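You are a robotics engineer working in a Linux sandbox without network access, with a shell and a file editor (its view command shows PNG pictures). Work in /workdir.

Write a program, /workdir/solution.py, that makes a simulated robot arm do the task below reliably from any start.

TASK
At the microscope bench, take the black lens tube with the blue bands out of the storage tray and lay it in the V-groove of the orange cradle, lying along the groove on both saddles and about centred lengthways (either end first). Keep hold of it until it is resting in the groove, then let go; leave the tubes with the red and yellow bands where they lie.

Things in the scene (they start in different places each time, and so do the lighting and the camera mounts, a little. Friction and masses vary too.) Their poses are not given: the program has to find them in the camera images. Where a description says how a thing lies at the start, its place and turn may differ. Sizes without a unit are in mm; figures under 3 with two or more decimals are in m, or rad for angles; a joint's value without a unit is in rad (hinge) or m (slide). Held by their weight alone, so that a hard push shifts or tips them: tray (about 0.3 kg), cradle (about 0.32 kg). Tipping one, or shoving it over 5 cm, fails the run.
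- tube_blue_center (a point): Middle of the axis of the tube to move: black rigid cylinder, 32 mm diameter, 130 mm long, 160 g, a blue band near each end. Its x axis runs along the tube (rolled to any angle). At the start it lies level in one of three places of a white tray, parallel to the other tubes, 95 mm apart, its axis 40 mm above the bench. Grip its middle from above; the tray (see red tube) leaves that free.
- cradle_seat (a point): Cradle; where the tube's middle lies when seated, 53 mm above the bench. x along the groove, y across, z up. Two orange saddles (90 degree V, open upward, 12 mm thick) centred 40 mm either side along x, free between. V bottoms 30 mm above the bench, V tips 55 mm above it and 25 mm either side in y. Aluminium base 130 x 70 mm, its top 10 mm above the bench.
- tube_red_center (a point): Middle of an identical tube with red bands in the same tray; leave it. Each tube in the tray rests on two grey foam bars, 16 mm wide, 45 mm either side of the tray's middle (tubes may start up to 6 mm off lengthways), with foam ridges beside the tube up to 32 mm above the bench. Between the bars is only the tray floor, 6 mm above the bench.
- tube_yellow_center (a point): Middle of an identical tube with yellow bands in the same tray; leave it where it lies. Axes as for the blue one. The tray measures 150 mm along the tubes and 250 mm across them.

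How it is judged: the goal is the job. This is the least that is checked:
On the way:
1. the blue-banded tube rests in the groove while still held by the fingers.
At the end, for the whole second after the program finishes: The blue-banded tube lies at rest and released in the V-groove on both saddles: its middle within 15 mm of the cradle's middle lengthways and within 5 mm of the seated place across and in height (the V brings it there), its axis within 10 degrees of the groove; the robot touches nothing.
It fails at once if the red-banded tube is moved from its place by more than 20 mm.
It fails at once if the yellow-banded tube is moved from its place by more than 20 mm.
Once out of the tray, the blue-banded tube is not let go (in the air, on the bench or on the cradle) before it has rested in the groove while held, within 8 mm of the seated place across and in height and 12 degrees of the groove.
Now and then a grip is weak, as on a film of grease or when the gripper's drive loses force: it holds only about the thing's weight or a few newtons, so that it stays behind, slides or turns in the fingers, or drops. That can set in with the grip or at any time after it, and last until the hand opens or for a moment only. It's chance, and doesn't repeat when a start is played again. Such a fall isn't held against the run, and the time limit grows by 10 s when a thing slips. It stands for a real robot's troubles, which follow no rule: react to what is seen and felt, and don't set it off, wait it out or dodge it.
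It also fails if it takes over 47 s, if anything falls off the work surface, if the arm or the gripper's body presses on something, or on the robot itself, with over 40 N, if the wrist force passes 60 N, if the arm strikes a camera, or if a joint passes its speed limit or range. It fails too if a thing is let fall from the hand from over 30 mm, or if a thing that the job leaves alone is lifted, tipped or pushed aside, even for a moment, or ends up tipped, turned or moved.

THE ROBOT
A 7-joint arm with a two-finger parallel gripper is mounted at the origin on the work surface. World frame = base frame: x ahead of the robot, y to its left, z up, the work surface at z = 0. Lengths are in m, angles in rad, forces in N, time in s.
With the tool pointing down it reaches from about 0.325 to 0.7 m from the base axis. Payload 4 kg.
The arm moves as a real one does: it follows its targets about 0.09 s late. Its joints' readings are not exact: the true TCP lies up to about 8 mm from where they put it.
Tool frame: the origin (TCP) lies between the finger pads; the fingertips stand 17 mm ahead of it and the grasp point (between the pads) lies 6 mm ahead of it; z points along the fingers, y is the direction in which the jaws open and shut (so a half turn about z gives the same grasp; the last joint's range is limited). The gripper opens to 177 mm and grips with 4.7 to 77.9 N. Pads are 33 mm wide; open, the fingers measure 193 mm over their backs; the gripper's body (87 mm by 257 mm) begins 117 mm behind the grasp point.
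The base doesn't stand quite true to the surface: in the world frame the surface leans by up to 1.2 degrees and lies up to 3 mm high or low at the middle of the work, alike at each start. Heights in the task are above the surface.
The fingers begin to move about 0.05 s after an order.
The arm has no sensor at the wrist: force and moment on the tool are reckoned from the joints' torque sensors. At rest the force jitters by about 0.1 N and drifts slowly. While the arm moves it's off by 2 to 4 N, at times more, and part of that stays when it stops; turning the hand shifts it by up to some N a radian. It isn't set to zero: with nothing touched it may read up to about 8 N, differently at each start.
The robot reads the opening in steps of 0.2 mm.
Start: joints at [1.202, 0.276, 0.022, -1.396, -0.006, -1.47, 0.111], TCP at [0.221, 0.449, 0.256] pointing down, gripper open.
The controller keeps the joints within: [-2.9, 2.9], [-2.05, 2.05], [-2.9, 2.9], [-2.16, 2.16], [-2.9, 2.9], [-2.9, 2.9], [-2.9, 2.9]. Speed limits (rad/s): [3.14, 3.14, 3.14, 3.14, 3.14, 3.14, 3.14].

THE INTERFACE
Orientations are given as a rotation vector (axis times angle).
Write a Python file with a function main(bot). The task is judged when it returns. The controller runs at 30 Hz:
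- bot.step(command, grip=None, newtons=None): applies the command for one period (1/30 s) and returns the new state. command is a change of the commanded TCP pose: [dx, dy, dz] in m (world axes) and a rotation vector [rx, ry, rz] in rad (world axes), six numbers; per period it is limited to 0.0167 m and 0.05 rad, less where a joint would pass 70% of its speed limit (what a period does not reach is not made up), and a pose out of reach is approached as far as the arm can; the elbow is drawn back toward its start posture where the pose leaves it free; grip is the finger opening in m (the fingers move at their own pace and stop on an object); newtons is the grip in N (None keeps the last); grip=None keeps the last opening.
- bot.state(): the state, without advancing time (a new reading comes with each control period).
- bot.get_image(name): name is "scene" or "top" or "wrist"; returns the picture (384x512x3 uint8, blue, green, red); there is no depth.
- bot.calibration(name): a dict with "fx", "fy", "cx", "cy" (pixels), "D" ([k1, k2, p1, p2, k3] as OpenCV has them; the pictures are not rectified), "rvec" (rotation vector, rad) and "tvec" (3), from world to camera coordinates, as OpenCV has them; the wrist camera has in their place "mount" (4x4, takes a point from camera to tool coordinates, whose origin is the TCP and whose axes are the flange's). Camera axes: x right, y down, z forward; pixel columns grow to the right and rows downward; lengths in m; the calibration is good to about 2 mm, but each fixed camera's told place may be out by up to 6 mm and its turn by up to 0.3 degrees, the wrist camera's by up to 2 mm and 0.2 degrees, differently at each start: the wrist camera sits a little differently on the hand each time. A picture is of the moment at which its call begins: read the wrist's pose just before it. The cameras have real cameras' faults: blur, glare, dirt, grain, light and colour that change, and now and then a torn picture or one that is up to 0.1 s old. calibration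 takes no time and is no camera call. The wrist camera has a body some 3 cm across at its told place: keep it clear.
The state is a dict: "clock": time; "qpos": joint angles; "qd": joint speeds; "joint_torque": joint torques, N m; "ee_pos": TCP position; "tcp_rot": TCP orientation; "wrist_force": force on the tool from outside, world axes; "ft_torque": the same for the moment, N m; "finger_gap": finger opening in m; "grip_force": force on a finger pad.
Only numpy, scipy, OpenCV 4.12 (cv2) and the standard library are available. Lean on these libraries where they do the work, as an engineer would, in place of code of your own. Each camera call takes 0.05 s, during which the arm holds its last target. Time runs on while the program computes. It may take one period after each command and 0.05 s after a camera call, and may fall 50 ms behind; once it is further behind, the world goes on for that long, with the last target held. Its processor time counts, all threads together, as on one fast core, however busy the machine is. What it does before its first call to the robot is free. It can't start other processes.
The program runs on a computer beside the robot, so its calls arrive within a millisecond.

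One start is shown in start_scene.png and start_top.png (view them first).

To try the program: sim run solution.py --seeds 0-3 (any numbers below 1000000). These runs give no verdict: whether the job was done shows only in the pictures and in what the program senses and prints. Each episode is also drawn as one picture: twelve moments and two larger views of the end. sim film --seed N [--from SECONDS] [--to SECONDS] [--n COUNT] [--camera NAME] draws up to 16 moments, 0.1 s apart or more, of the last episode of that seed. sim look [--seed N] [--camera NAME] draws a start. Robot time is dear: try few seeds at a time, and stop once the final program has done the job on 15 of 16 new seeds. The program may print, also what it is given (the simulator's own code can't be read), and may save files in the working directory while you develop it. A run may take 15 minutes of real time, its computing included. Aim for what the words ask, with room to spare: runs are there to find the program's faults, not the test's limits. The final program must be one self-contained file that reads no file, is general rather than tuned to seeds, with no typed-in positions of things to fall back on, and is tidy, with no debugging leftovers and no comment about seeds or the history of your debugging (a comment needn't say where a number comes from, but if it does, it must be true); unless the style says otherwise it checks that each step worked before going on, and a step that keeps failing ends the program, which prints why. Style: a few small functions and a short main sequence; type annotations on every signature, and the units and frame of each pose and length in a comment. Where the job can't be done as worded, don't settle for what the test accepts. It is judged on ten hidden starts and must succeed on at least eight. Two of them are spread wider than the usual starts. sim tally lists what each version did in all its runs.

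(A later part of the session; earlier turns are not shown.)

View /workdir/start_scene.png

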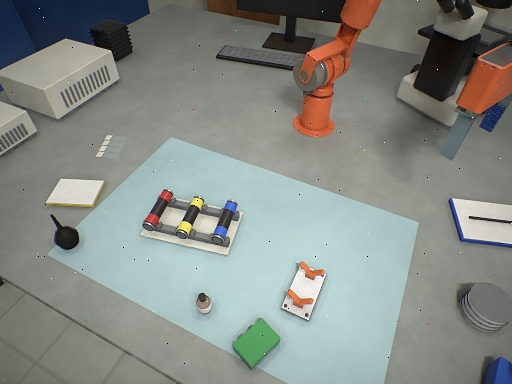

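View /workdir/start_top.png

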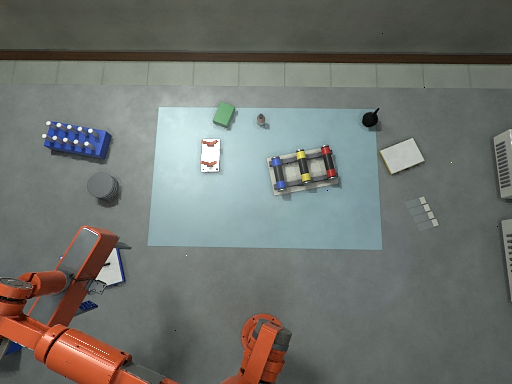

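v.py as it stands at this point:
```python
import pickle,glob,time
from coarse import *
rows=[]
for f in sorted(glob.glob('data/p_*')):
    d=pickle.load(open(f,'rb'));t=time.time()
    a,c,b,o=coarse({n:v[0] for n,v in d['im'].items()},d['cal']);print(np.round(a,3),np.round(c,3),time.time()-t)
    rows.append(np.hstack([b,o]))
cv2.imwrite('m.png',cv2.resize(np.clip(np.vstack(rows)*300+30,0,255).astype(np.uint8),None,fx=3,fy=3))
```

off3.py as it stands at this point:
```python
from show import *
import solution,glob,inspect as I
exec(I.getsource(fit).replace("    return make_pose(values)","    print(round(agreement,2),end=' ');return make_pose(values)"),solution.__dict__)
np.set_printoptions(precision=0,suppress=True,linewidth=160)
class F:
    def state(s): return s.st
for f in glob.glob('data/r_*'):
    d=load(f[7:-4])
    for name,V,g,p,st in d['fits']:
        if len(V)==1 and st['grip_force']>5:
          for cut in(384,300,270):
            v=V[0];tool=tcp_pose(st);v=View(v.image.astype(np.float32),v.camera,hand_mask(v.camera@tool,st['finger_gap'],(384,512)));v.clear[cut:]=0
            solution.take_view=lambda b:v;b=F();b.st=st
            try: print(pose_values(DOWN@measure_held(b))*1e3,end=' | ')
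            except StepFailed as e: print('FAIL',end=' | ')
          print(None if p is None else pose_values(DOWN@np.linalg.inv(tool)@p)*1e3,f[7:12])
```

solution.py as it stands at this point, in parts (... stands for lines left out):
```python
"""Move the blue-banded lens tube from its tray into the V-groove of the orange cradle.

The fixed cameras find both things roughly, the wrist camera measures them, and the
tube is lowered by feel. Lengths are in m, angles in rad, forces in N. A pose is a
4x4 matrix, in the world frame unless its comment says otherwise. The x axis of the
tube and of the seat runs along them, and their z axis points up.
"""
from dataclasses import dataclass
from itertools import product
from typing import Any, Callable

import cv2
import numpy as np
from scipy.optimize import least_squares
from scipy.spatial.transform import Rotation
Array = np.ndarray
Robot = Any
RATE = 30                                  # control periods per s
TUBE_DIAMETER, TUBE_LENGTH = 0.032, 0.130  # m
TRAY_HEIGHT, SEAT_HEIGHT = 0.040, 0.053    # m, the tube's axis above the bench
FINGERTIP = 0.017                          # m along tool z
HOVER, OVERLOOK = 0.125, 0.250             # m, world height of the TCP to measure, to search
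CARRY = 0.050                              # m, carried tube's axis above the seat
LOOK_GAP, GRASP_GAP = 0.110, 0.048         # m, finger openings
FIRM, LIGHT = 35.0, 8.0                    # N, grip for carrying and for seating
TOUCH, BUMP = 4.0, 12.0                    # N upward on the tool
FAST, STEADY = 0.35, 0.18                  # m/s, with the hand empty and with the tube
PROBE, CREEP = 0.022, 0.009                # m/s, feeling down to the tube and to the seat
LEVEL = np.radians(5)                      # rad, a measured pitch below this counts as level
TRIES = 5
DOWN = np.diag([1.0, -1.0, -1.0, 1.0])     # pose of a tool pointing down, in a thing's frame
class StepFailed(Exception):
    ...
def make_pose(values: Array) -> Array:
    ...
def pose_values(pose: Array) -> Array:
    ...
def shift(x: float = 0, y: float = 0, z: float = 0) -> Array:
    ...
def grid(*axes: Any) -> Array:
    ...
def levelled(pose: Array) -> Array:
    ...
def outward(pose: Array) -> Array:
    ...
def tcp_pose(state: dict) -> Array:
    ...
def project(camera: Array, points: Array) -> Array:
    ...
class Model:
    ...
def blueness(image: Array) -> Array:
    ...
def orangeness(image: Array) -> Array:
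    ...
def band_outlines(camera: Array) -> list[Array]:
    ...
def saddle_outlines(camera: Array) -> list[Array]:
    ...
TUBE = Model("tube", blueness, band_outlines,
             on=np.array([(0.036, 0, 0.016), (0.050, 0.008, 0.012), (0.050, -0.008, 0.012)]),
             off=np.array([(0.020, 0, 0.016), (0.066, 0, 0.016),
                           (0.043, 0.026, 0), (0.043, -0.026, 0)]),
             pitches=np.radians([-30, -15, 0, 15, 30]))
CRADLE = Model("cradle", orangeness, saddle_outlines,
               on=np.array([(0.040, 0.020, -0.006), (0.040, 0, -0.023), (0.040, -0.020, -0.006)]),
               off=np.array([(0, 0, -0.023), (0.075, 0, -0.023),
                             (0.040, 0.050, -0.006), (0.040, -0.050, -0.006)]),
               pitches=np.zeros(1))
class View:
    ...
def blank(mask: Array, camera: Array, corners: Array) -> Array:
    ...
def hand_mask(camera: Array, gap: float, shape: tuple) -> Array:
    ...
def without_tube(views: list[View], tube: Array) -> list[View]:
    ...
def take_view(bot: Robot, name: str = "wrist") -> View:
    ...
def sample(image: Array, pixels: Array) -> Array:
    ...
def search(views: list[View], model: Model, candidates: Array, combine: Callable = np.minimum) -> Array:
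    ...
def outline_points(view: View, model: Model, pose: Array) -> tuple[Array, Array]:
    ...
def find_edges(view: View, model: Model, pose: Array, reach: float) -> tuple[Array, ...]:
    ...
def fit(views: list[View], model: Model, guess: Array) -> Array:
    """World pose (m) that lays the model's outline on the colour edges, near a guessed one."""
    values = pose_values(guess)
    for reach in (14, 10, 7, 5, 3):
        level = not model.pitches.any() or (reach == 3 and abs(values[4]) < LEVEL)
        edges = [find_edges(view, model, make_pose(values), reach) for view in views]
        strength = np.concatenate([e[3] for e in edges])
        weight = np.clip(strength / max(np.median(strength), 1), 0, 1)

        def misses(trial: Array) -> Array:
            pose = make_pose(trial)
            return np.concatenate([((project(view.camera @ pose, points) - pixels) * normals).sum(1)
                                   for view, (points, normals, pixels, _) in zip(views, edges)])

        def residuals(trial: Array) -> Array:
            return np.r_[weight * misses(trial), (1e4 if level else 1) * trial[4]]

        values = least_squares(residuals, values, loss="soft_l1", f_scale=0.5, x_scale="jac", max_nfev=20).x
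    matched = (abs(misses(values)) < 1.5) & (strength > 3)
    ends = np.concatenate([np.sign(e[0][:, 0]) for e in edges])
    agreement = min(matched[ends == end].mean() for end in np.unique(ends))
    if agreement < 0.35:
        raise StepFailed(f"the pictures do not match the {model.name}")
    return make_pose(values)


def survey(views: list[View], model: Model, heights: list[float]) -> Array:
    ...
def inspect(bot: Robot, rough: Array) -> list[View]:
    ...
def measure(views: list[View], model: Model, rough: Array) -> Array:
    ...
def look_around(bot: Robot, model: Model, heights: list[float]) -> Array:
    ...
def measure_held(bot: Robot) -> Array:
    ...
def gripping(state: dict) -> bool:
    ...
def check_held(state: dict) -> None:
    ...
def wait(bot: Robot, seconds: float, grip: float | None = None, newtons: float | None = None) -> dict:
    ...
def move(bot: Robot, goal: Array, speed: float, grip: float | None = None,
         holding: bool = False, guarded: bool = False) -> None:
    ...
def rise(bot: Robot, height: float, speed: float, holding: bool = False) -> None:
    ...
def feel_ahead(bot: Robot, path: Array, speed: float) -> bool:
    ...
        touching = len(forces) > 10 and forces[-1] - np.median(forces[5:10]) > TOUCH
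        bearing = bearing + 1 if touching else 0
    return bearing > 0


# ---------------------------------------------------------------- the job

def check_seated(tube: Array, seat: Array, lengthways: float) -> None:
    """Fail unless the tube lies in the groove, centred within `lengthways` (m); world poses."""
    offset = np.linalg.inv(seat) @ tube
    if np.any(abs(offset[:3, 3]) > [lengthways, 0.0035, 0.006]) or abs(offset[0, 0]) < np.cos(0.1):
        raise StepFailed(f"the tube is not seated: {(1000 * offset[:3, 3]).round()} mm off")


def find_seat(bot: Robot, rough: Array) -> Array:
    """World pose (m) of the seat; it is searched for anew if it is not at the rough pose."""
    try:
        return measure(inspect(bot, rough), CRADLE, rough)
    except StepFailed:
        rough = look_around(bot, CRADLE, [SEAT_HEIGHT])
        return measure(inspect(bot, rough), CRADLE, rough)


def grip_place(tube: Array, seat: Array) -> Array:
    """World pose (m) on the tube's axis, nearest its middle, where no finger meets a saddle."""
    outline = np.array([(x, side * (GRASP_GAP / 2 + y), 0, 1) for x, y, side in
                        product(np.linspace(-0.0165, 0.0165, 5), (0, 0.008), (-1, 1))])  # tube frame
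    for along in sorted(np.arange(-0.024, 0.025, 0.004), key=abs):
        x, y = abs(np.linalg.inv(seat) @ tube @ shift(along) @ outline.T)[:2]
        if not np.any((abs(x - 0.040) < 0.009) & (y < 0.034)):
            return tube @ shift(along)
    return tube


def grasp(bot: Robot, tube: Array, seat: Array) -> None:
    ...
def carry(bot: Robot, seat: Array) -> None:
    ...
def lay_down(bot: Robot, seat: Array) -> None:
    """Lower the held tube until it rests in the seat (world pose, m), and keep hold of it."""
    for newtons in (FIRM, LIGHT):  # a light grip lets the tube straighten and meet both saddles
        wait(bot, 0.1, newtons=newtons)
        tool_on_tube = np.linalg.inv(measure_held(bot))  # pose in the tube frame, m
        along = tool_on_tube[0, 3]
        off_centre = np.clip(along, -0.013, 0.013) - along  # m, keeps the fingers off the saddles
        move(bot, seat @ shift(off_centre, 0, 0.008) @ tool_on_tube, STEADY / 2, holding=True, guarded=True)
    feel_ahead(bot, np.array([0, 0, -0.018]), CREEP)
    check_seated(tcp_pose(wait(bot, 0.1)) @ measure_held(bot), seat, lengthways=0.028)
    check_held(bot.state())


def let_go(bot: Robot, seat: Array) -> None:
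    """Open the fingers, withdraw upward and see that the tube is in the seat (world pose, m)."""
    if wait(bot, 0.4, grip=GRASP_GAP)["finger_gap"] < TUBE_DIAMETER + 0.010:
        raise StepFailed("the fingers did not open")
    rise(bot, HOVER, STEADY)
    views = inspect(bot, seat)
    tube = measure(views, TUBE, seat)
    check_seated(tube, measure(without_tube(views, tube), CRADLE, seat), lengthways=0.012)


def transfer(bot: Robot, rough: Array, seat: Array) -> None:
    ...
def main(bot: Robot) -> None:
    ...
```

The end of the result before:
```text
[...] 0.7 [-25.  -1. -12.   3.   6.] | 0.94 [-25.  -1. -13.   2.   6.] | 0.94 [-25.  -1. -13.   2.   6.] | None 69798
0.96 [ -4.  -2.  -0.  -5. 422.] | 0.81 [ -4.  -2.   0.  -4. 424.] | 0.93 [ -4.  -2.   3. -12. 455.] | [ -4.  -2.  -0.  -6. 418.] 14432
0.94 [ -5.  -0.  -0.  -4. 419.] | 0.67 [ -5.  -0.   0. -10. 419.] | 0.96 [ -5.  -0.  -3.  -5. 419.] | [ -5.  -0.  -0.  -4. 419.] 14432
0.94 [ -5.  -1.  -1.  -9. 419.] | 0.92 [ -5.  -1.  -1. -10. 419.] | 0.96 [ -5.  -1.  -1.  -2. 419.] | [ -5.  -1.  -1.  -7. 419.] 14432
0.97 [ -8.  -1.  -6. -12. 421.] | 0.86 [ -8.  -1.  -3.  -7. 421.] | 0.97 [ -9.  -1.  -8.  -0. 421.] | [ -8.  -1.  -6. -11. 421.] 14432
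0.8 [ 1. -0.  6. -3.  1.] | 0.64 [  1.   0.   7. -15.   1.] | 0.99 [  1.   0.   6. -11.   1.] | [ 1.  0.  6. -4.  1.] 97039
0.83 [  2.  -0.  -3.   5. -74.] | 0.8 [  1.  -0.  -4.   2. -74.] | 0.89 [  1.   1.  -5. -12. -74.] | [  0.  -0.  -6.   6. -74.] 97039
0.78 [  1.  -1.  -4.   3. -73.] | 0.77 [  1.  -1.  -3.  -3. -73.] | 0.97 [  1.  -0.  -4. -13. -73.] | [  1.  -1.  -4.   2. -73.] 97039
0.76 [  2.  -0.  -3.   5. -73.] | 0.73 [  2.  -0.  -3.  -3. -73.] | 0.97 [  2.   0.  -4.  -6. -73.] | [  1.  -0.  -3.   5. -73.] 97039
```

```bash
cd /workdir; cat > v.py <<'E'
exec(open('off4.py').read().split('out=[]')[0])
out=[]
for f in sorted(glob.glob('data/s_*'))[:9]:
    b=Fake(pickle.load(open(f,'rb')));V=[take_view(b,n) for n in('top','scene')]
    # dark cap: darkest in both views over a 3-D grid
    G=np.stack(np.meshgrid(np.arange(.62,.82,.002),np.arange(-.13,.13,.002),np.arange(.04,.11,.002)),-1).reshape(-1,3)
    sc=0
    for v in V:
        g=cv2.GaussianBlur(v.image.mean(2),(0,0),1.);g=g/cv2.medianBlur(g.astype(np.uint8),31);sc=sc+sample(1-g,project(v.camera,G))
    p=G[sc.argmax()];v=V[1];c=project(v.camera,np.array([[p[0],p[1],.04]]))[0]
    im=cv2.resize(cv2.getRectSubPix(v.image,(40,50),tuple(c)).astype(np.uint8),None,fx=9,fy=9,interpolation=cv2.INTER_CUBIC)
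    for z in(0,.02,.04,.06,.08,.1):
        u=(project(v.camera,np.array([[p[0],p[1],z]]))[0]-c+[20,25])*9;cv2.circle(im,tuple(u.astype(int)),3,(0,0,255),-1);cv2.putText(im,str(int(z*1e3)),tuple((u+[60,5]).astype(int)),0,.5,(0,0,255))
    print(p);out.append(im)
cv2.imwrite('m.png',np.vstack([np.hstack(out[:4]),np.hstack(out[5:9])]))
E
python3 v.py
```

View /workdir/m.png

```text
[ 0.816 -0.06   0.056]
[0.676 0.122 0.108]
[ 0.814 -0.056  0.056]
[ 0.742 -0.072  0.042]
[0.62  0.084 0.044]
[ 0.784 -0.084  0.048]
[ 0.764 -0.02   0.064]
[ 0.756 -0.048  0.04 ]
[0.706 0.014 0.044]
/workdir/v.py:9: RuntimeWarning: divide by zero encountered in divide
  g=cv2.GaussianBlur(v.image.mean(2),(0,0),1.);g=g/cv2.medianBlur(g.astype(np.uint8),31);sc=sc+sample(1-g,project(v.camera,G))
```

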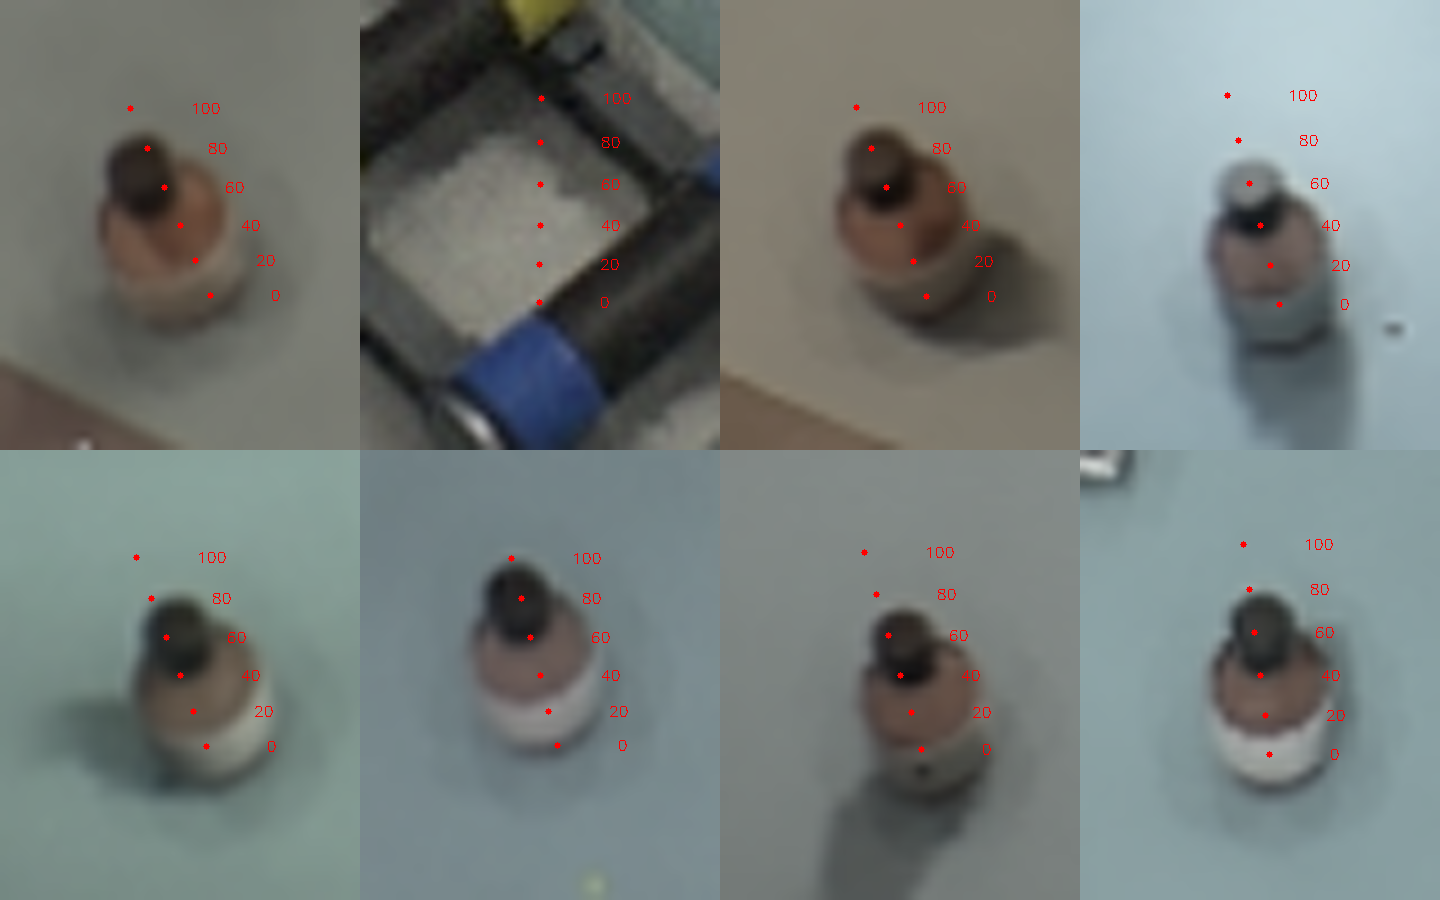

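```bash
cd /workdir; python3 - <<'E'
s=open('solution.py').read()
def rep(a,b):
    global s
    assert a in s,a
    s=s.replace(a,b)
rep("from dataclasses","from contextlib import suppress\nfrom dataclasses")
rep('''    agreement = min(matched[ends == end].mean() for end in np.unique(ends))
    if agreement < 0.35:
''','''    agreement = [matched[ends == end].mean() for end in (-1, 1) if np.sum(ends == end) >= 25]
    if min(agreement, default=0) < 0.35:
''')
rep("TRIES = 5","ROUNDS = 6                                 # of looking and acting, before giving up\nLAST_LOOK = 38.0                           # s, no further look at a laid tube starts later")
a=s.index("def check_seated");b=s.index("def find_seat")
s=s[:a]+'''def is_seated(tube: Array, seat: Array, lengthways: float) -> bool:
    """Whether the tube lies in the groove, centred within `lengthways` (m); world poses."""
    offset = np.linalg.inv(seat) @ tube
    return bool(np.all(abs(offset[:3, 3]) < [lengthways, 0.0035, 0.006])
                and abs(offset[0, 0]) > np.cos(np.radians(6)))


'''+s[b:]
rep("def grip_place",'''def find_tube(bot: Robot, rough: Array | None, seat: Array) -> tuple[Array, Array]:
    """World poses (m) of the tube, searched for if there is no rough one, and of the seat,
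    which is measured anew if the tube is near enough to have shifted the cradle."""
    if rough is None:
        rough = look_around(bot, TUBE, [TUBE_DIAMETER / 2, SEAT_HEIGHT])
    views = inspect(bot, rough)
    tube = measure(views, TUBE, rough)
    if np.linalg.norm(tube[:3, 3] - seat[:3, 3]) < 0.15:
        if np.linalg.norm(rough[:2, 3] - seat[:2, 3]) > 0.015:
            views = inspect(bot, seat)
        with suppress(StepFailed):  # the tube may hide too much of the saddles
            seat = measure(without_tube(views, tube), CRADLE, seat)
    return tube, seat


def grip_place''')
rep('''    check_seated(tcp_pose(wait(bot, 0.1)) @ measure_held(bot), seat, lengthways=0.028)
''','''    if not is_seated(tcp_pose(wait(bot, 0.1)) @ measure_held(bot), seat, lengthways=0.028):
        raise StepFailed("the tube did not come to rest in the groove")
''')
a=s.index("def let_go");b=s.index("def main")
s=s[:a]+'''def let_go(bot: Robot) -> None:
    """Open the fingers and withdraw upward."""
    if wait(bot, 0.4, grip=GRASP_GAP)["finger_gap"] < TUBE_DIAMETER + 0.010:
        raise StepFailed("the fingers did not open")
    rise(bot, HOVER, STEADY)


def transfer(bot: Robot, rough: Array | None, seat: Array) -> None:
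    """Take the tube from its rough world pose to the seat (world pose, m), and see it lie there.
    After a failed step, go on with the tube in hand, or find it again wherever it lies."""
    laid = False
    for _ in range(ROUNDS):
        try:
            if not gripping(bot.state()):
                tube, seat = find_tube(bot, rough, seat)
                if laid and is_seated(tube, seat, lengthways=0.012):
                    return
                laid = False
                grasp(bot, tube, seat)
            carry(bot, seat)
            lay_down(bot, seat)
            let_go(bot)
            laid, rough = True, seat
        except StepFailed as reason:
            rough, clock = None, wait(bot, 0.3)["clock"]
            print(f"At {clock:.1f} s: {reason}.")
            if laid and clock > LAST_LOOK:
                break
    raise StepFailed("the tube was not seen seated in the cradle, for the reasons above")


'''+s[b:]
open('solution.py','w').write(s)
h=open('harness.txt').read()
a=h.index('_seated=');b=h.index('_sv=')
h=h[:a]+'''_seated=is_seated
def is_seated(t,s,lengthways):
    r=_seated(t,s,lengthways); print('  seated',r,pose_values(np.linalg.inv(s)@t)*1e3); return r
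'''+h[b:]
open('harness.txt','w').write(h)
E
sed -i 's/round(agreement,2)/round(min(agreement),2)/' off3.py; python3 off3.py | grep -c FAIL; cat solution.py; . ./mk.sh;  mk "{69798:('left',.2),77194:('up',.005),47613:('far',.09)}"; sim run dev.py --seeds 0,1,4
```

```text
0
"""Move the blue-banded lens tube from its tray into the V-groove of the orange cradle.

The fixed cameras find both things roughly, the wrist camera measures them, and the
tube is lowered by feel. Lengths are in m, angles in rad, forces in N. A pose is a
4x4 matrix, in the world frame unless its comment says otherwise. The x axis of the
tube and of the seat runs along them, and their z axis points up.
"""
from contextlib import suppress
from dataclasses import dataclass
from itertools import product
from typing import Any, Callable

import cv2
import numpy as np
from scipy.optimize import least_squares
from scipy.spatial.transform import Rotation

Array = np.ndarray
Robot = Any

RATE = 30                                  # control periods per s
TUBE_DIAMETER, TUBE_LENGTH = 0.032, 0.130  # m
TRAY_HEIGHT, SEAT_HEIGHT = 0.040, 0.053    # m, the tube's axis above the bench
FINGERTIP = 0.017                          # m along tool z
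HOVER, OVERLOOK = 0.125, 0.250             # m, world height of the TCP to measure, to search
CARRY = 0.050                              # m, carried tube's axis above the seat
LOOK_GAP, GRASP_GAP = 0.110, 0.048         # m, finger openings
FIRM, LIGHT = 35.0, 8.0                    # N, grip for carrying and for seating
TOUCH, BUMP = 4.0, 12.0                    # N upward on the tool
FAST, STEADY = 0.35, 0.18                  # m/s, with the hand empty and with the tube
PROBE, CREEP = 0.022, 0.009                # m/s, feeling down to the tube and to the seat
LEVEL = np.radians(5)                      # rad, a measured pitch below this counts as level
ROUNDS = 6                                 # of looking and acting, before giving up
LAST_LOOK = 38.0                           # s, no further look at a laid tube starts later
DOWN = np.diag([1.0, -1.0, -1.0, 1.0])     # pose of a tool pointing down, in a thing's frame


class StepFailed(Exception):
    """A step did not have the effect it should have had."""


# ---------------------------------------------------------------- geometry

def make_pose(values: Array) -> Array:
    """Pose(s) from (..., 5) values x, y, z (m), yaw, pitch (rad), in the values' frame."""
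    values = np.asarray(values, float)
    pose = np.zeros(values.shape[:-1] + (4, 4))
    pose[..., :3, :3] = Rotation.from_euler("ZY", values[..., 3:]).as_matrix()
    pose[..., :3, 3], pose[..., 3, 3] = values[..., :3], 1
    return pose


def pose_values(pose: Array) -> Array:
    """x, y, z (m), yaw, pitch (rad) of a pose, in the pose's frame; roll is dropped."""
    ax, ay, az = pose[:3, 0]
    return np.r_[pose[:3, 3], np.arctan2(ay, ax), -np.arcsin(az)]


def shift(x: float = 0, y: float = 0, z: float = 0) -> Array:
    """A translation (m): in the world frame left of a pose, in the pose's own right of it."""
    return make_pose([x, y, z, 0, 0])


def grid(*axes: Any) -> Array:
    """Poses for all combinations of x, y, z (m), yaw, pitch (rad), in the values' frame."""
    return make_pose(np.stack(np.meshgrid(*axes), -1).reshape(-1, 5))


def levelled(pose: Array) -> Array:
    """A world pose with its pitch and roll taken out."""
    return make_pose(pose_values(pose) * [1, 1, 1, 1, 0])


def outward(pose: Array) -> Array:
    """A thing's world pose, end for end if needed so that x points away from the base."""
    return pose if pose[:2, 0] @ pose[:2, 3] >= 0 else pose @ make_pose([0, 0, 0, np.pi, 0])


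def tcp_pose(state: dict) -> Array:
    """World pose (m) of the tool."""
    pose = shift(*state["ee_pos"])
    pose[:3, :3] = Rotation.from_rotvec(state["tcp_rot"]).as_matrix()
    return pose


def project(camera: Array, points: Array) -> Array:
    """Pixels of (n, 3) points (m), given in the frame of the (..., 3, 4) camera matrix."""
    rays = points @ np.swapaxes(camera[..., :3], -1, -2) + camera[..., None, :, 3]
    return rays[..., :2] / rays[..., 2:]


# ---------------------------------------------------------------- models

@dataclass
class Model:
    """A thing known by two coloured parts, one towards each end."""
    name: str
    colour: Callable[[Array], Array]          # blue-green-red picture -> strength of the colour
    outline: Callable[[Array], list[Array]]   # camera matrix -> polygons (m), thing's frame
    on: Array                                 # (n, 3) points (m, thing's frame) on the +x part
    off: Array                                # (n, 3) points (m, thing's frame) around it
    pitches: Array                            # rad, pitches it may lie at


def blueness(image: Array) -> Array:
    """Excess of blue over green."""
    return image[..., 0] - image[..., 1]


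def orangeness(image: Array) -> Array:
    """Excess of red over green, discounted for red and for yellow."""
    blue, green, red = cv2.split(image)
    return np.clip(np.minimum(red - green, 3 * (green - blue)), 0, None)


def band_outlines(camera: Array) -> list[Array]:
    """The side of each band that faces the camera (m, tube frame)."""
    radius, inner, outer = 0.0155, 0.0298, 0.0556
    _, y, z = -np.linalg.solve(camera[:, :3], camera[:, 3])
    turn = np.arctan2(z, y) + np.linspace(-1, 1, 13) * np.arccos(radius / np.hypot(y, z))
    arc = radius * np.c_[0 * turn, np.cos(turn), np.sin(turn)]
    return [np.r_[arc + [end * inner, 0, 0], arc[::-1] + [end * outer, 0, 0]] for end in (-1, 1)]


def saddle_outlines(camera: Array) -> list[Array]:
    """The silhouettes of each saddle's post and two arms (m, seat frame)."""
    arm = np.array([(0, 0.030), (0.025, 0.055), (0.0296, 0.0504), (0.0046, 0.0254)])  # y, height
    post = np.array(list(product((-0.0115, 0.0115), (0.010, 0.028))))
    outlines = []
    for middle, section in product((-0.040, 0.040), (arm, arm * [-1, 1], post)):
        solid = np.array([(middle + x, y, height - SEAT_HEIGHT)
                          for x in (-0.0054, 0.0054) for y, height in section])
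        hull = cv2.convexHull(project(camera, solid).astype(np.float32), returnPoints=False)
        outlines.append(solid[hull.ravel()])
    return outlines


TUBE = Model("tube", blueness, band_outlines,
             on=np.array([(0.036, 0, 0.016), (0.050, 0.008, 0.012), (0.050, -0.008, 0.012)]),
             off=np.array([(0.020, 0, 0.016), (0.066, 0, 0.016),
                           (0.043, 0.026, 0), (0.043, -0.026, 0)]),
             pitches=np.radians([-30, -15, 0, 15, 30]))
CRADLE = Model("cradle", orangeness, saddle_outlines,
               on=np.array([(0.040, 0.020, -0.006), (0.040, 0, -0.023), (0.040, -0.020, -0.006)]),
               off=np.array([(0, 0, -0.023), (0.075, 0, -0.023),
                             (0.040, 0.050, -0.006), (0.040, -0.050, -0.006)]),
               pitches=np.zeros(1))


# ---------------------------------------------------------------- seeing

@dataclass
class View:
    image: Array    # rectified, float
    camera: Array   # 3x4, world (m) to pixels
    clear: Array    # 1 where nothing known is in the way


def blank(mask: Array, camera: Array, corners: Array) -> Array:
    """A copy of a mask, 0 on a convex solid; corners (m) in the camera matrix's frame."""
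    hull = cv2.convexHull(project(camera, corners).round().astype(np.int32))
    return cv2.polylines(cv2.fillConvexPoly(mask.copy(), hull, 0), [hull], True, 0, 2)


def hand_mask(camera: Array, gap: float, shape: tuple) -> Array:
    """0 on fingers and gripper body, else 1. camera: tool frame (m) to pixels; gap in m."""
    body = (-0.046, 0.046), (-0.129, 0.129), (-0.170, -0.156)
    fingers = [((-0.018, 0.018), (side * gap / 2, side * (gap / 2 + 0.012)), (-0.130, 0.018))
               for side in (-1, 1)]
    mask = np.ones(shape, np.uint8)
    for box in (body, *fingers):
        mask = blank(mask, camera, np.array(list(product(*box))))
    return mask


def without_tube(views: list[View], tube: Array) -> list[View]:
    """The views with what the tube hides marked as unseen; tube: world pose (m)."""
    corners = np.array([(end * TUBE_LENGTH, np.cos(turn) * TUBE_DIAMETER, np.sin(turn) * TUBE_DIAMETER)
                        for end in (-1, 1) for turn in np.linspace(0, 2 * np.pi, 17)]) / 2
    return [View(v.image, v.camera, blank(v.clear, v.camera @ tube, corners)) for v in views]


def take_view(bot: Robot, name: str = "wrist") -> View:
    """The median of three pictures, against grain and tears. The arm must be at rest."""
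    calibration, state = bot.calibration(name), bot.state()
    tool = tcp_pose(state)
    a, b, c = (bot.get_image(name) for _ in range(3))
    image = np.maximum(np.minimum(a, b), np.minimum(np.maximum(a, b), c))
    lens = np.array([[calibration["fx"], 0, calibration["cx"]],
                     [0, calibration["fy"], calibration["cy"]], [0, 0, 1]])
    if "mount" in calibration:
        camera = lens @ np.linalg.inv(tool @ calibration["mount"])[:3]
    else:
        camera = lens @ np.c_[cv2.Rodrigues(calibration["rvec"])[0], calibration["tvec"]]
    return View(cv2.undistort(image, lens, calibration["D"]).astype(np.float32), camera,
                hand_mask(camera @ tool, state["finger_gap"], image.shape[:2]))


def sample(image: Array, pixels: Array) -> Array:
    """Nearest values of a one-channel image at (..., 2) pixels; 0 outside it."""
    column, row = np.moveaxis((pixels + 1.5).astype(np.int32), -1, 0)
    return np.pad(image, 1)[row.clip(0, image.shape[0] + 1), column.clip(0, image.shape[1] + 1)]


def search(views: list[View], model: Model, candidates: Array, combine: Callable = np.minimum) -> Array:
    """The candidate world pose (m) at which the coloured parts stand out most.
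    combine joins the two parts' contrasts; by default both parts must show."""
    blur = 0.006  # m, at the thing
    points, count = np.r_[model.on, model.off], len(model.on)
    score = np.zeros(len(candidates))
    for view in views:
        depth = view.camera[2] @ candidates[len(candidates) // 2, :, 3]
        focal = np.linalg.norm(np.cross(view.camera[0, :3], view.camera[2, :3]))
        balanced = view.image / np.median(view.image[::8, ::8], axis=(0, 1)).astype(np.float32)
        colour = model.colour(balanced) / (cv2.transform(balanced, np.ones((1, 3))) + 0.5)
        colour = cv2.GaussianBlur(colour.clip(0) * view.clear, (0, 0), blur * focal / depth)
        cameras = (view.camera @ candidates).astype(np.float32)
        ends = [sample(colour, project(cameras, np.float32(points * [end, 1, 1]))) for end in (-1, 1)]
        score += combine(*(e[:, :count].mean(1) - e[:, count:].mean(1) for e in ends))
    return candidates[score.argmax()]


def outline_points(view: View, model: Model, pose: Array) -> tuple[Array, Array]:
    """Visible outline points (m, thing's frame) at a world pose, and outward pixel normals."""
    camera, free = view.camera @ pose, view.clear.copy()
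    points, normals = [], []
    for polygon in model.outline(camera):
        pixels = project(camera, polygon).astype(np.float32)
        cv2.fillPoly(free, [pixels.round().astype(np.int32)], 0)
        sides = np.roll(pixels, -1, 0) - pixels
        sides *= np.sign(cv2.contourArea(pixels, oriented=True))
        for start, end, (du, dv) in zip(polygon, np.roll(polygon, -1, 0), sides):
            length = np.hypot(du, dv) + 1e-9
            count = int(length / 3) + 1
            points += [start + (end - start) * (i + 0.5) / count for i in range(count)]
            normals += [(dv / length, -du / length)] * count
    points, normals = np.array(points), np.array(normals)
    seen = sample(free, project(camera, points) + 2 * normals) > 0
    if seen.sum() < 30:
        raise StepFailed(f"the {model.name} is out of sight")
    return points[seen], normals[seen]


def find_edges(view: View, model: Model, pose: Array, reach: float) -> tuple[Array, ...]:
    """Outline points and normals at a world pose (m), with the pixel and the strength of
    the steepest fall in colour within `reach` pixels of each."""
    points, normals = outline_points(view, model, pose)
    steps = np.arange(-reach - 1, reach + 1.1, 0.25)
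    lines = project(view.camera @ pose, points)[:, None] + steps[:, None] * normals[:, None]
    colour = cv2.GaussianBlur(model.colour(view.image), (0, 0), 0.8) * view.clear
    profile = cv2.remap(colour, lines.astype(np.float32), None, cv2.INTER_CUBIC)
    fall = profile[:, :-8] - profile[:, 8:]
    return points, normals, lines[np.arange(len(lines)), fall.argmax(1) + 4], fall.max(1)


def fit(views: list[View], model: Model, guess: Array) -> Array:
    """World pose (m) that lays the model's outline on the colour edges, near a guessed one."""
    values = pose_values(guess)
    for reach in (14, 10, 7, 5, 3):
        level = not model.pitches.any() or (reach == 3 and abs(values[4]) < LEVEL)
        edges = [find_edges(view, model, make_pose(values), reach) for view in views]
        strength = np.concatenate([e[3] for e in edges])
        weight = np.clip(strength / max(np.median(strength), 1), 0, 1)

        def misses(trial: Array) -> Array:
            pose = make_pose(trial)
            return np.concatenate([((project(view.camera @ pose, points) - pixels) * normals).sum(1)
                                   for view, (points, normals, pixels, _) in zip(views, edges)])

        def residuals(trial: Array) -> Array:
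            return np.r_[weight * misses(trial), (1e4 if level else 1) * trial[4]]

        values = least_squares(residuals, values, loss="soft_l1", f_scale=0.5, x_scale="jac", max_nfev=20).x
    matched = (abs(misses(values)) < 1.5) & (strength > 3)
    ends = np.concatenate([np.sign(e[0][:, 0]) for e in edges])
    agreement = [matched[ends == end].mean() for end in (-1, 1) if np.sum(ends == end) >= 25]
    if min(agreement, default=0) < 0.35:
        raise StepFailed(f"the pictures do not match the {model.name}")
    return make_pose(values)


def survey(views: list[View], model: Model, heights: list[float]) -> Array:
    """Rough world pose (m) of a level thing, anywhere ahead of the arm, at one of the heights."""
    candidates = grid(np.arange(0.2, 0.8, 0.01), np.arange(-0.5, 0.5, 0.01), heights,
                      np.radians(np.arange(-90, 90, 10)), 0)
    return outward(search(views, model, candidates))


def inspect(bot: Robot, rough: Array) -> list[View]:
    """Two wrist views of a thing, from over its rough world pose (m)."""
    views = []
    for back in (0.06, 0):
        goal = levelled(outward(rough)) @ shift(-back, 0, HOVER - rough[2, 3]) @ DOWN
        move(bot, goal, FAST, grip=LOOK_GAP)
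        views.append(take_view(bot))
    return views


def measure(views: list[View], model: Model, rough: Array) -> Array:
    """World pose (m) of a thing, from wrist views and its rough, level world pose."""
    near = np.arange(-0.036, 0.037, 0.006)
    candidates = rough @ grid(near, near, near[::2], np.radians(np.arange(-18, 19, 6)), model.pitches)
    return outward(fit(views, model, search(views, model, candidates)))


def look_around(bot: Robot, model: Model, heights: list[float]) -> Array:
    """Rough world pose (m) of a lost thing, seen by all cameras once the empty hand is raised."""
    rise(bot, HOVER, STEADY)
    tool = pose_values(tcp_pose(bot.state()))
    move(bot, make_pose([*tool[:2], OVERLOOK, tool[3], 0]) @ DOWN, FAST, grip=LOOK_GAP)
    return survey([take_view(bot, name) for name in ("top", "scene", "wrist")], model, heights)


def measure_held(bot: Robot) -> Array:
    """Pose (m) of the held tube in the tool frame. It may have slid or turned, and the
    gripper's body may hide one band."""
    tool, views = tcp_pose(bot.state()), [take_view(bot)]
    candidates = tool @ DOWN @ grid(np.arange(-0.036, 0.037, 0.004), 0, np.arange(-0.03, 0.025, 0.006),
                                    0, np.radians(np.arange(-48, 49, 6)))
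    return np.linalg.inv(tool) @ fit(views, TUBE, search(views, TUBE, candidates, np.add))


# ---------------------------------------------------------------- moving

def gripping(state: dict) -> bool:
    """Whether the fingers are shut on the tube, even if only by their tips."""
    return 0.6 * TUBE_DIAMETER < state["finger_gap"] < TUBE_DIAMETER + 0.004


def check_held(state: dict) -> None:
    """Fail if the tube is no longer in the hand."""
    if not gripping(state):
        raise StepFailed("the tube slipped out of the fingers")


def wait(bot: Robot, seconds: float, grip: float | None = None, newtons: float | None = None) -> dict:
    """Hold still, optionally with a new finger opening (m) or force (N); gives the last state."""
    return [bot.step(np.zeros(6), grip=grip, newtons=newtons) for _ in range(round(seconds * RATE))][-1]


def move(bot: Robot, goal: Array, speed: float, grip: float | None = None,
         holding: bool = False, guarded: bool = False) -> None:
    """Take the tool smoothly to a world pose (m) at a top speed (m/s), and let it settle.
    holding: stop if the tube is lost. guarded: stop if the tool lands on something."""
    start = bot.state()
    turn = Rotation.from_matrix(goal[:3, :3]) * Rotation.from_rotvec(start["tcp_rot"]).inv()
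    change = np.r_[goal[:3, 3] - start["ee_pos"], turn.as_rotvec()]
    seconds = max(np.pi / 2 * np.linalg.norm(change[:3]) / speed, 2.0 * turn.magnitude(), 0.4)
    progress = (1 - np.cos(np.linspace(0, np.pi, round(seconds * RATE) + 1))) / 2
    for share in np.r_[np.diff(progress), np.zeros(8)]:
        state = bot.step(share * change, grip=grip)
        if holding:
            check_held(state)
        if guarded and state["wrist_force"][2] - start["wrist_force"][2] > BUMP:
            raise StepFailed("the hand landed on something")


def rise(bot: Robot, height: float, speed: float, holding: bool = False) -> None:
    """Move straight up until the TCP is at least at a world height (m)."""
    tool = tcp_pose(bot.state())
    if tool[2, 3] < height:
        move(bot, shift(z=height - tool[2, 3]) @ tool, speed, holding=holding)


def feel_ahead(bot: Robot, path: Array, speed: float) -> bool:
    """Move the tool by a world vector (m) at a speed (m/s), but stop, and give True,
    once it bears steadily on something."""
    distance = np.linalg.norm(path)
    ahead, forces, bearing = path / distance, [], 0
    while distance > 0 and bearing < 8:
        step = 0 if bearing else min(speed / RATE, distance)
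        forces.append(-ahead @ bot.step(np.r_[step * ahead, 0, 0, 0])["wrist_force"])
        distance -= step
        touching = len(forces) > 10 and forces[-1] - np.median(forces[5:10]) > TOUCH
        bearing = bearing + 1 if touching else 0
    return bearing > 0


# ---------------------------------------------------------------- the job

def is_seated(tube: Array, seat: Array, lengthways: float) -> bool:
    """Whether the tube lies in the groove, centred within `lengthways` (m); world poses."""
    offset = np.linalg.inv(seat) @ tube
    return bool(np.all(abs(offset[:3, 3]) < [lengthways, 0.0035, 0.006])
                and abs(offset[0, 0]) > np.cos(np.radians(6)))


def find_seat(bot: Robot, rough: Array) -> Array:
    """World pose (m) of the seat; it is searched for anew if it is not at the rough pose."""
    try:
        return measure(inspect(bot, rough), CRADLE, rough)
    except StepFailed:
        rough = look_around(bot, CRADLE, [SEAT_HEIGHT])
        return measure(inspect(bot, rough), CRADLE, rough)


def find_tube(bot: Robot, rough: Array | None, seat: Array) -> tuple[Array, Array]:
    """World poses (m) of the tube, searched for if there is no rough one, and of the seat,
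    which is measured anew if the tube is near enough to have shifted the cradle."""
    if rough is None:
        rough = look_around(bot, TUBE, [TUBE_DIAMETER / 2, SEAT_HEIGHT])
    views = inspect(bot, rough)
    tube = measure(views, TUBE, rough)
    if np.linalg.norm(tube[:3, 3] - seat[:3, 3]) < 0.15:
        if np.linalg.norm(rough[:2, 3] - seat[:2, 3]) > 0.015:
            views = inspect(bot, seat)
        with suppress(StepFailed):  # the tube may hide too much of the saddles
            seat = measure(without_tube(views, tube), CRADLE, seat)
    return tube, seat


def grip_place(tube: Array, seat: Array) -> Array:
    """World pose (m) on the tube's axis, nearest its middle, where no finger meets a saddle."""
    outline = np.array([(x, side * (GRASP_GAP / 2 + y), 0, 1) for x, y, side in
                        product(np.linspace(-0.0165, 0.0165, 5), (0, 0.008), (-1, 1))])  # tube frame
    for along in sorted(np.arange(-0.024, 0.025, 0.004), key=abs):
        x, y = abs(np.linalg.inv(seat) @ tube @ shift(along) @ outline.T)[:2]
        if not np.any((abs(x - 0.040) < 0.009) & (y < 0.034)):
            return tube @ shift(along)
    return tube


def grasp(bot: Robot, tube: Array, seat: Array) -> None:
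    """Grip the tube from above, as deep as what lies under it allows; world poses (m)."""
    tips_at_axis = grip_place(tube, seat) @ shift(z=FINGERTIP) @ DOWN
    above_bench = tube[2, 3] - (seat[2, 3] - SEAT_HEIGHT)
    depth = np.clip(above_bench - 0.012, 0.009, 0.021)  # m, fingertips past the tube's axis
    move(bot, tips_at_axis @ shift(z=-0.060), FAST, grip=GRASP_GAP)
    move(bot, tips_at_axis @ shift(z=-0.026), STEADY / 3, guarded=True)
    goal = tips_at_axis @ shift(z=depth)
    if feel_ahead(bot, goal[:3, 3] - bot.state()["ee_pos"], PROBE):
        move(bot, tcp_pose(bot.state()) @ shift(z=-0.0045), STEADY)  # takes the load off the fingertips
    reached = (np.linalg.inv(tips_at_axis) @ tcp_pose(wait(bot, 0.2)))[:3, 3]
    if reached[2] < 0 or np.linalg.norm(reached[:2]) > 0.005:
        raise StepFailed("the fingers did not get around the tube")
    if not gripping(wait(bot, 0.4, grip=0, newtons=FIRM)):
        wait(bot, 0.4, grip=GRASP_GAP)
        raise StepFailed("the fingers did not shut on the tube")


def carry(bot: Robot, seat: Array) -> None:
    """Lift the held tube, level it if it has turned, and bring it over the seat (world pose, m)."""
    wait(bot, 0.1, newtons=FIRM)
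    rise(bot, seat[2, 3] + CARRY, STEADY / 2, holding=True)
    held = measure_held(bot)
    tube = tcp_pose(bot.state()) @ held
    sag = max(seat[2, 3] + CARRY - tube[2, 3], 0)
    if abs(pose_values(tube)[4]) > LEVEL or sag > 0.010:
        move(bot, shift(z=sag) @ levelled(tube) @ np.linalg.inv(held), STEADY, holding=True)
    move(bot, shift(z=CARRY) @ seat @ np.linalg.inv(held), STEADY, holding=True)


def lay_down(bot: Robot, seat: Array) -> None:
    """Lower the held tube until it rests in the seat (world pose, m), and keep hold of it."""
    for newtons in (FIRM, LIGHT):  # a light grip lets the tube straighten and meet both saddles
        wait(bot, 0.1, newtons=newtons)
        tool_on_tube = np.linalg.inv(measure_held(bot))  # pose in the tube frame, m
        along = tool_on_tube[0, 3]
        off_centre = np.clip(along, -0.013, 0.013) - along  # m, keeps the fingers off the saddles
        move(bot, seat @ shift(off_centre, 0, 0.008) @ tool_on_tube, STEADY / 2, holding=True, guarded=True)
    feel_ahead(bot, np.array([0, 0, -0.018]), CREEP)
    if not is_seated(tcp_pose(wait(bot, 0.1)) @ measure_held(bot), seat, lengthways=0.028):
        raise StepFailed("the tube did not come to rest in the groove")
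    check_held(bot.state())


def let_go(bot: Robot) -> None:
    """Open the fingers and withdraw upward."""
    if wait(bot, 0.4, grip=GRASP_GAP)["finger_gap"] < TUBE_DIAMETER + 0.010:
        raise StepFailed("the fingers did not open")
    rise(bot, HOVER, STEADY)


def transfer(bot: Robot, rough: Array | None, seat: Array) -> None:
    """Take the tube from its rough world pose to the seat (world pose, m), and see it lie there.
    After a failed step, go on with the tube in hand, or find it again wherever it lies."""
    laid = False
    for _ in range(ROUNDS):
        try:
            if not gripping(bot.state()):
                tube, seat = find_tube(bot, rough, seat)
                if laid and is_seated(tube, seat, lengthways=0.012):
                    return
                laid = False
                grasp(bot, tube, seat)
            carry(bot, seat)
            lay_down(bot, seat)
            let_go(bot)
            laid, rough = True, seat
        except StepFailed as reason:
            rough, clock = None, wait(bot, 0.3)["clock"]
            print(f"At {clock:.1f} s: {reason}.")
            if laid and clock > LAST_LOOK:
                break
    raise StepFailed("the tube was not seen seated in the cradle, for the reasons above")


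def main(bot: Robot) -> None:
    try:
        views = [take_view(bot, name) for name in ("top", "scene")]
        rough_tube = survey(views, TUBE, [TRAY_HEIGHT])               # world pose, m
        seat = find_seat(bot, survey(views, CRADLE, [SEAT_HEIGHT]))   # world pose, m
        transfer(bot, rough_tube, seat)
        print("Done: the tube lies in the cradle.")
    except StepFailed as reason:
        print(f"Giving up: {reason}.")
seed 0: ran (37.24 s, 1.31 s of it while the program computed)
  peaks (forces smoothed over 0.04 s; joint_speed as a share of its limit): {'wrist_N': 7.43, 'joint_speed': 0.38}
  printed:
    survey tube [ 550.   110.    40.  -349.1    0. ]
    survey cradle [ 600.  -180.    53.   174.5   -0. ]
    5.2 cradle g0 fit [ 587.6 -182.9   51.   234.4    0. ] tool [-11.3   0.  -74.8  62.5   0.4]
    7.9 tube g0 fit [ 542.7  103.    37.6 -375.3    0. ] tool [ -2.8  -9.9 -87.8 -31.   -1.4]
    14.2 tube g35 fit [ 542.6  102.1  107.2 -377.6    0. ] tool [ 0.2 -0.9  6.1 -2.7  0.4]
      INJECT far 0.09 15.3
    At 16.0 s: the tube slipped out of the fingers.
    survey tube [ 560.  -140.    16.   174.5   -0. ]
    20.5 tube g0 fit [ 557.8 -141.1   14.   250.     0. ] tool [  -1.1   -1.5 -111.7   76.5   -0.6]
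    22.2 cradle g0 fit [ 589.6 -185.3   53.6  258.     0. ] tool [  2.7  -2.9 -72.2  23.6  -1. ]
    28.1 tube g35 fit [ 558.1 -141.6   96.6  244.7   -0. ] tool [-7.8 -0.7 -6.5 -4.6  1.4]
    29.1 tube g35 fit [ 589.  -184.8  104.4  256.8   -0. ] tool [-7.4 -0.3 -6.1 -5.7 -0.2]
    30.4 tube g8 fit [ 590.7 -184.9   61.4  263.1   -0. ] tool [-7.6 -0.7 -6.5 -2.3  2.1]
    32.9 tube g8 fit [ 589.5 -186.3   50.9  249.2   -0. ] tool [-7.9 -0.5 -7.  -3.4  4. ]
      seated True [-0.3 -0.9 -2.7 -8.8 -0. ]
    35.8 tube g0 fit [ 589.4 -185.3   51.6  253.5    0. ] tool [  1.4  -0.1 -73.3  -1.4  -2.5]
    35.9 cradle g0 fit [ 589.7 -184.8   52.1  260.     0. ] tool [  1.7   0.3 -72.8   4.9  -2.6]
      seated True [-0.4 -0.4 -0.5 -6.5  0. ]
    Done: the tube lies in the cradle.
    key 47613
seed 1: ran (36.52 s, 0.9 s of it while the program computed)
  peaks (forces smoothed over 0.04 s; joint_speed as a share of its limit): {'wrist_N': 7.58, 'joint_speed': 0.36}
  printed:
    survey tube [ 640.  -240.    40.   698.1   -0. ]
    survey cradle [420. 210.  53.   0.  -0.]
    4.0 cradle g0 fit [420.8 200.3  53.  -84.8   0. ] tool [  2.1 -10.4 -72.4 -86.8  -1.6]
    7.6 tube g0 fit [ 633.  -242.9   36.5  693.3    0. ] tool [ -6.    1.4 -88.1  -2.6  -2.2]
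      INJECT up 0.005 12.8
    At 13.4 s: the tube slipped out of the fingers.
    survey tube [ 630.  -250.    16.   698.1   -0. ]
    17.6 tube g0 fit [ 631.1 -242.4   36.   689.6    0. ] tool [  7.2   4.5 -89.6  -6.8  -1.1]
    24.0 tube g35 fit [ 630.6 -241.1  107.7  688.    -0. ] tool [0.5 1.1 4.7 0.3 0.4]
    28.8 tube g35 fit [420.4 201.  103.7 -86.8  -0. ] tool [ 0.1  1.7  5.1 -2.1  1. ]
    30.0 tube g8 fit [421.1 200.1  61.1 -84.3  -0. ] tool [ 0.4  1.   5.  -2.1  0.9]
    32.1 tube g8 fit [421.3 200.7  54.5 -87.5  -0. ] tool [ 0.4  1.   5.3 -5.5  2.2]
      seated True [ 0.5  0.5  1.5 -2.7 -0. ]
    35.1 tube g0 fit [421.  201.1  54.1 -81.9   0. ] tool [  1.4   2.1 -70.5   2.1  -2.2]
    35.2 cradle g0 fit [420.8 201.1  53.8 -85.5   0. ] tool [  1.2   1.7 -70.8  -1.7  -2.2]
      seated True [0.2 0.  0.3 3.6 0. ]
    Done: the tube lies in the cradle.
    key 77194
seed 4: ran (40.43 s, 1.07 s of it while the program computed)
  peaks (forces smoothed over 0.04 s; joint_speed as a share of its limit): {'wrist_N': 9.09, 'joint_speed': 0.31}
  printed:
    survey tube [ 540.   200.    40.  -174.5    0. ]
    survey cradle [ 580.  -300.    53.  -349.1    0. ]
    5.4 cradle g0 fit [ 575.4 -303.2   49.7 -318.9    0. ] tool [ -2.5  -4.5 -76.   30.8   0.6]
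    9.0 tube g0 fit [ 535.   194.1   36.9 -112.3    0. ] tool [ -2.6  -6.2 -88.   61.5  -2.8]
    15.3 tube g35 fit [ 535.4  193.1  105.1 -109.1    0. ] tool [ 0.8 -0.9  5.4  3.8  0.5]
      INJECT left 0.2 17.8
    At 18.5 s: the tube slipped out of the fingers.
    survey tube [ 560.  -240.    16.  -174.5    0. ]
    22.9 tube g0 fit [ 561.3 -240.4   10.1 -176.2    0. ] tool [   3.5   -0.  -114.4    0.1   -3.2]
    24.6 cradle g0 fit [ 576.4 -303.2   49.6 -310.3    0. ] tool [  1.5   0.5 -76.2   5.5  -0.3]
    31.3 tube g33 fit [ 561.2 -239.6   92.  -234.6    0. ] tool [-16.    0.5  -9.9 -57.8   1. ]
    32.4 tube g33 fit [ 576.  -303.   100.9 -311.3    0. ] tool [-15.7   0.3  -9.1 -59.5  -0.8]
    33.7 tube g8 fit [ 575.8 -303.    55.7 -253.1   -0. ] tool [-14.4   0.1 -10.9   4.3   1.8]
    36.1 tube g8 fit [ 575.7 -303.2   48.8 -304.3   -0. ] tool [-14.2  -0.5  -8.7  -0.2   5.3]
      seated True [-0.6 -0.3 -0.8  6.  -0. ]
    39.0 tube g0 fit [ 574.8 -302.2   46.1 -302.8    0. ] tool [ -0.1  -0.3 -78.7   6.8  -2.7]
    39.1 cradle g0 fit [ 576.4 -303.1   46.8 -303.3    0. ] tool [  1.6  -0.2 -77.9   6.9  -2.8]
      seated True [-1.8  0.3 -0.7  0.5  0. ]
    Done: the tube lies in the cradle.
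    key 69798
seed 0 drawn, picture: /workdir/pics/film_59_0.png
seed 1 drawn, picture: /workdir/pics/film_59_1.png
seed 4 drawn, picture: /workdir/pics/film_59_4.png
3 run
```

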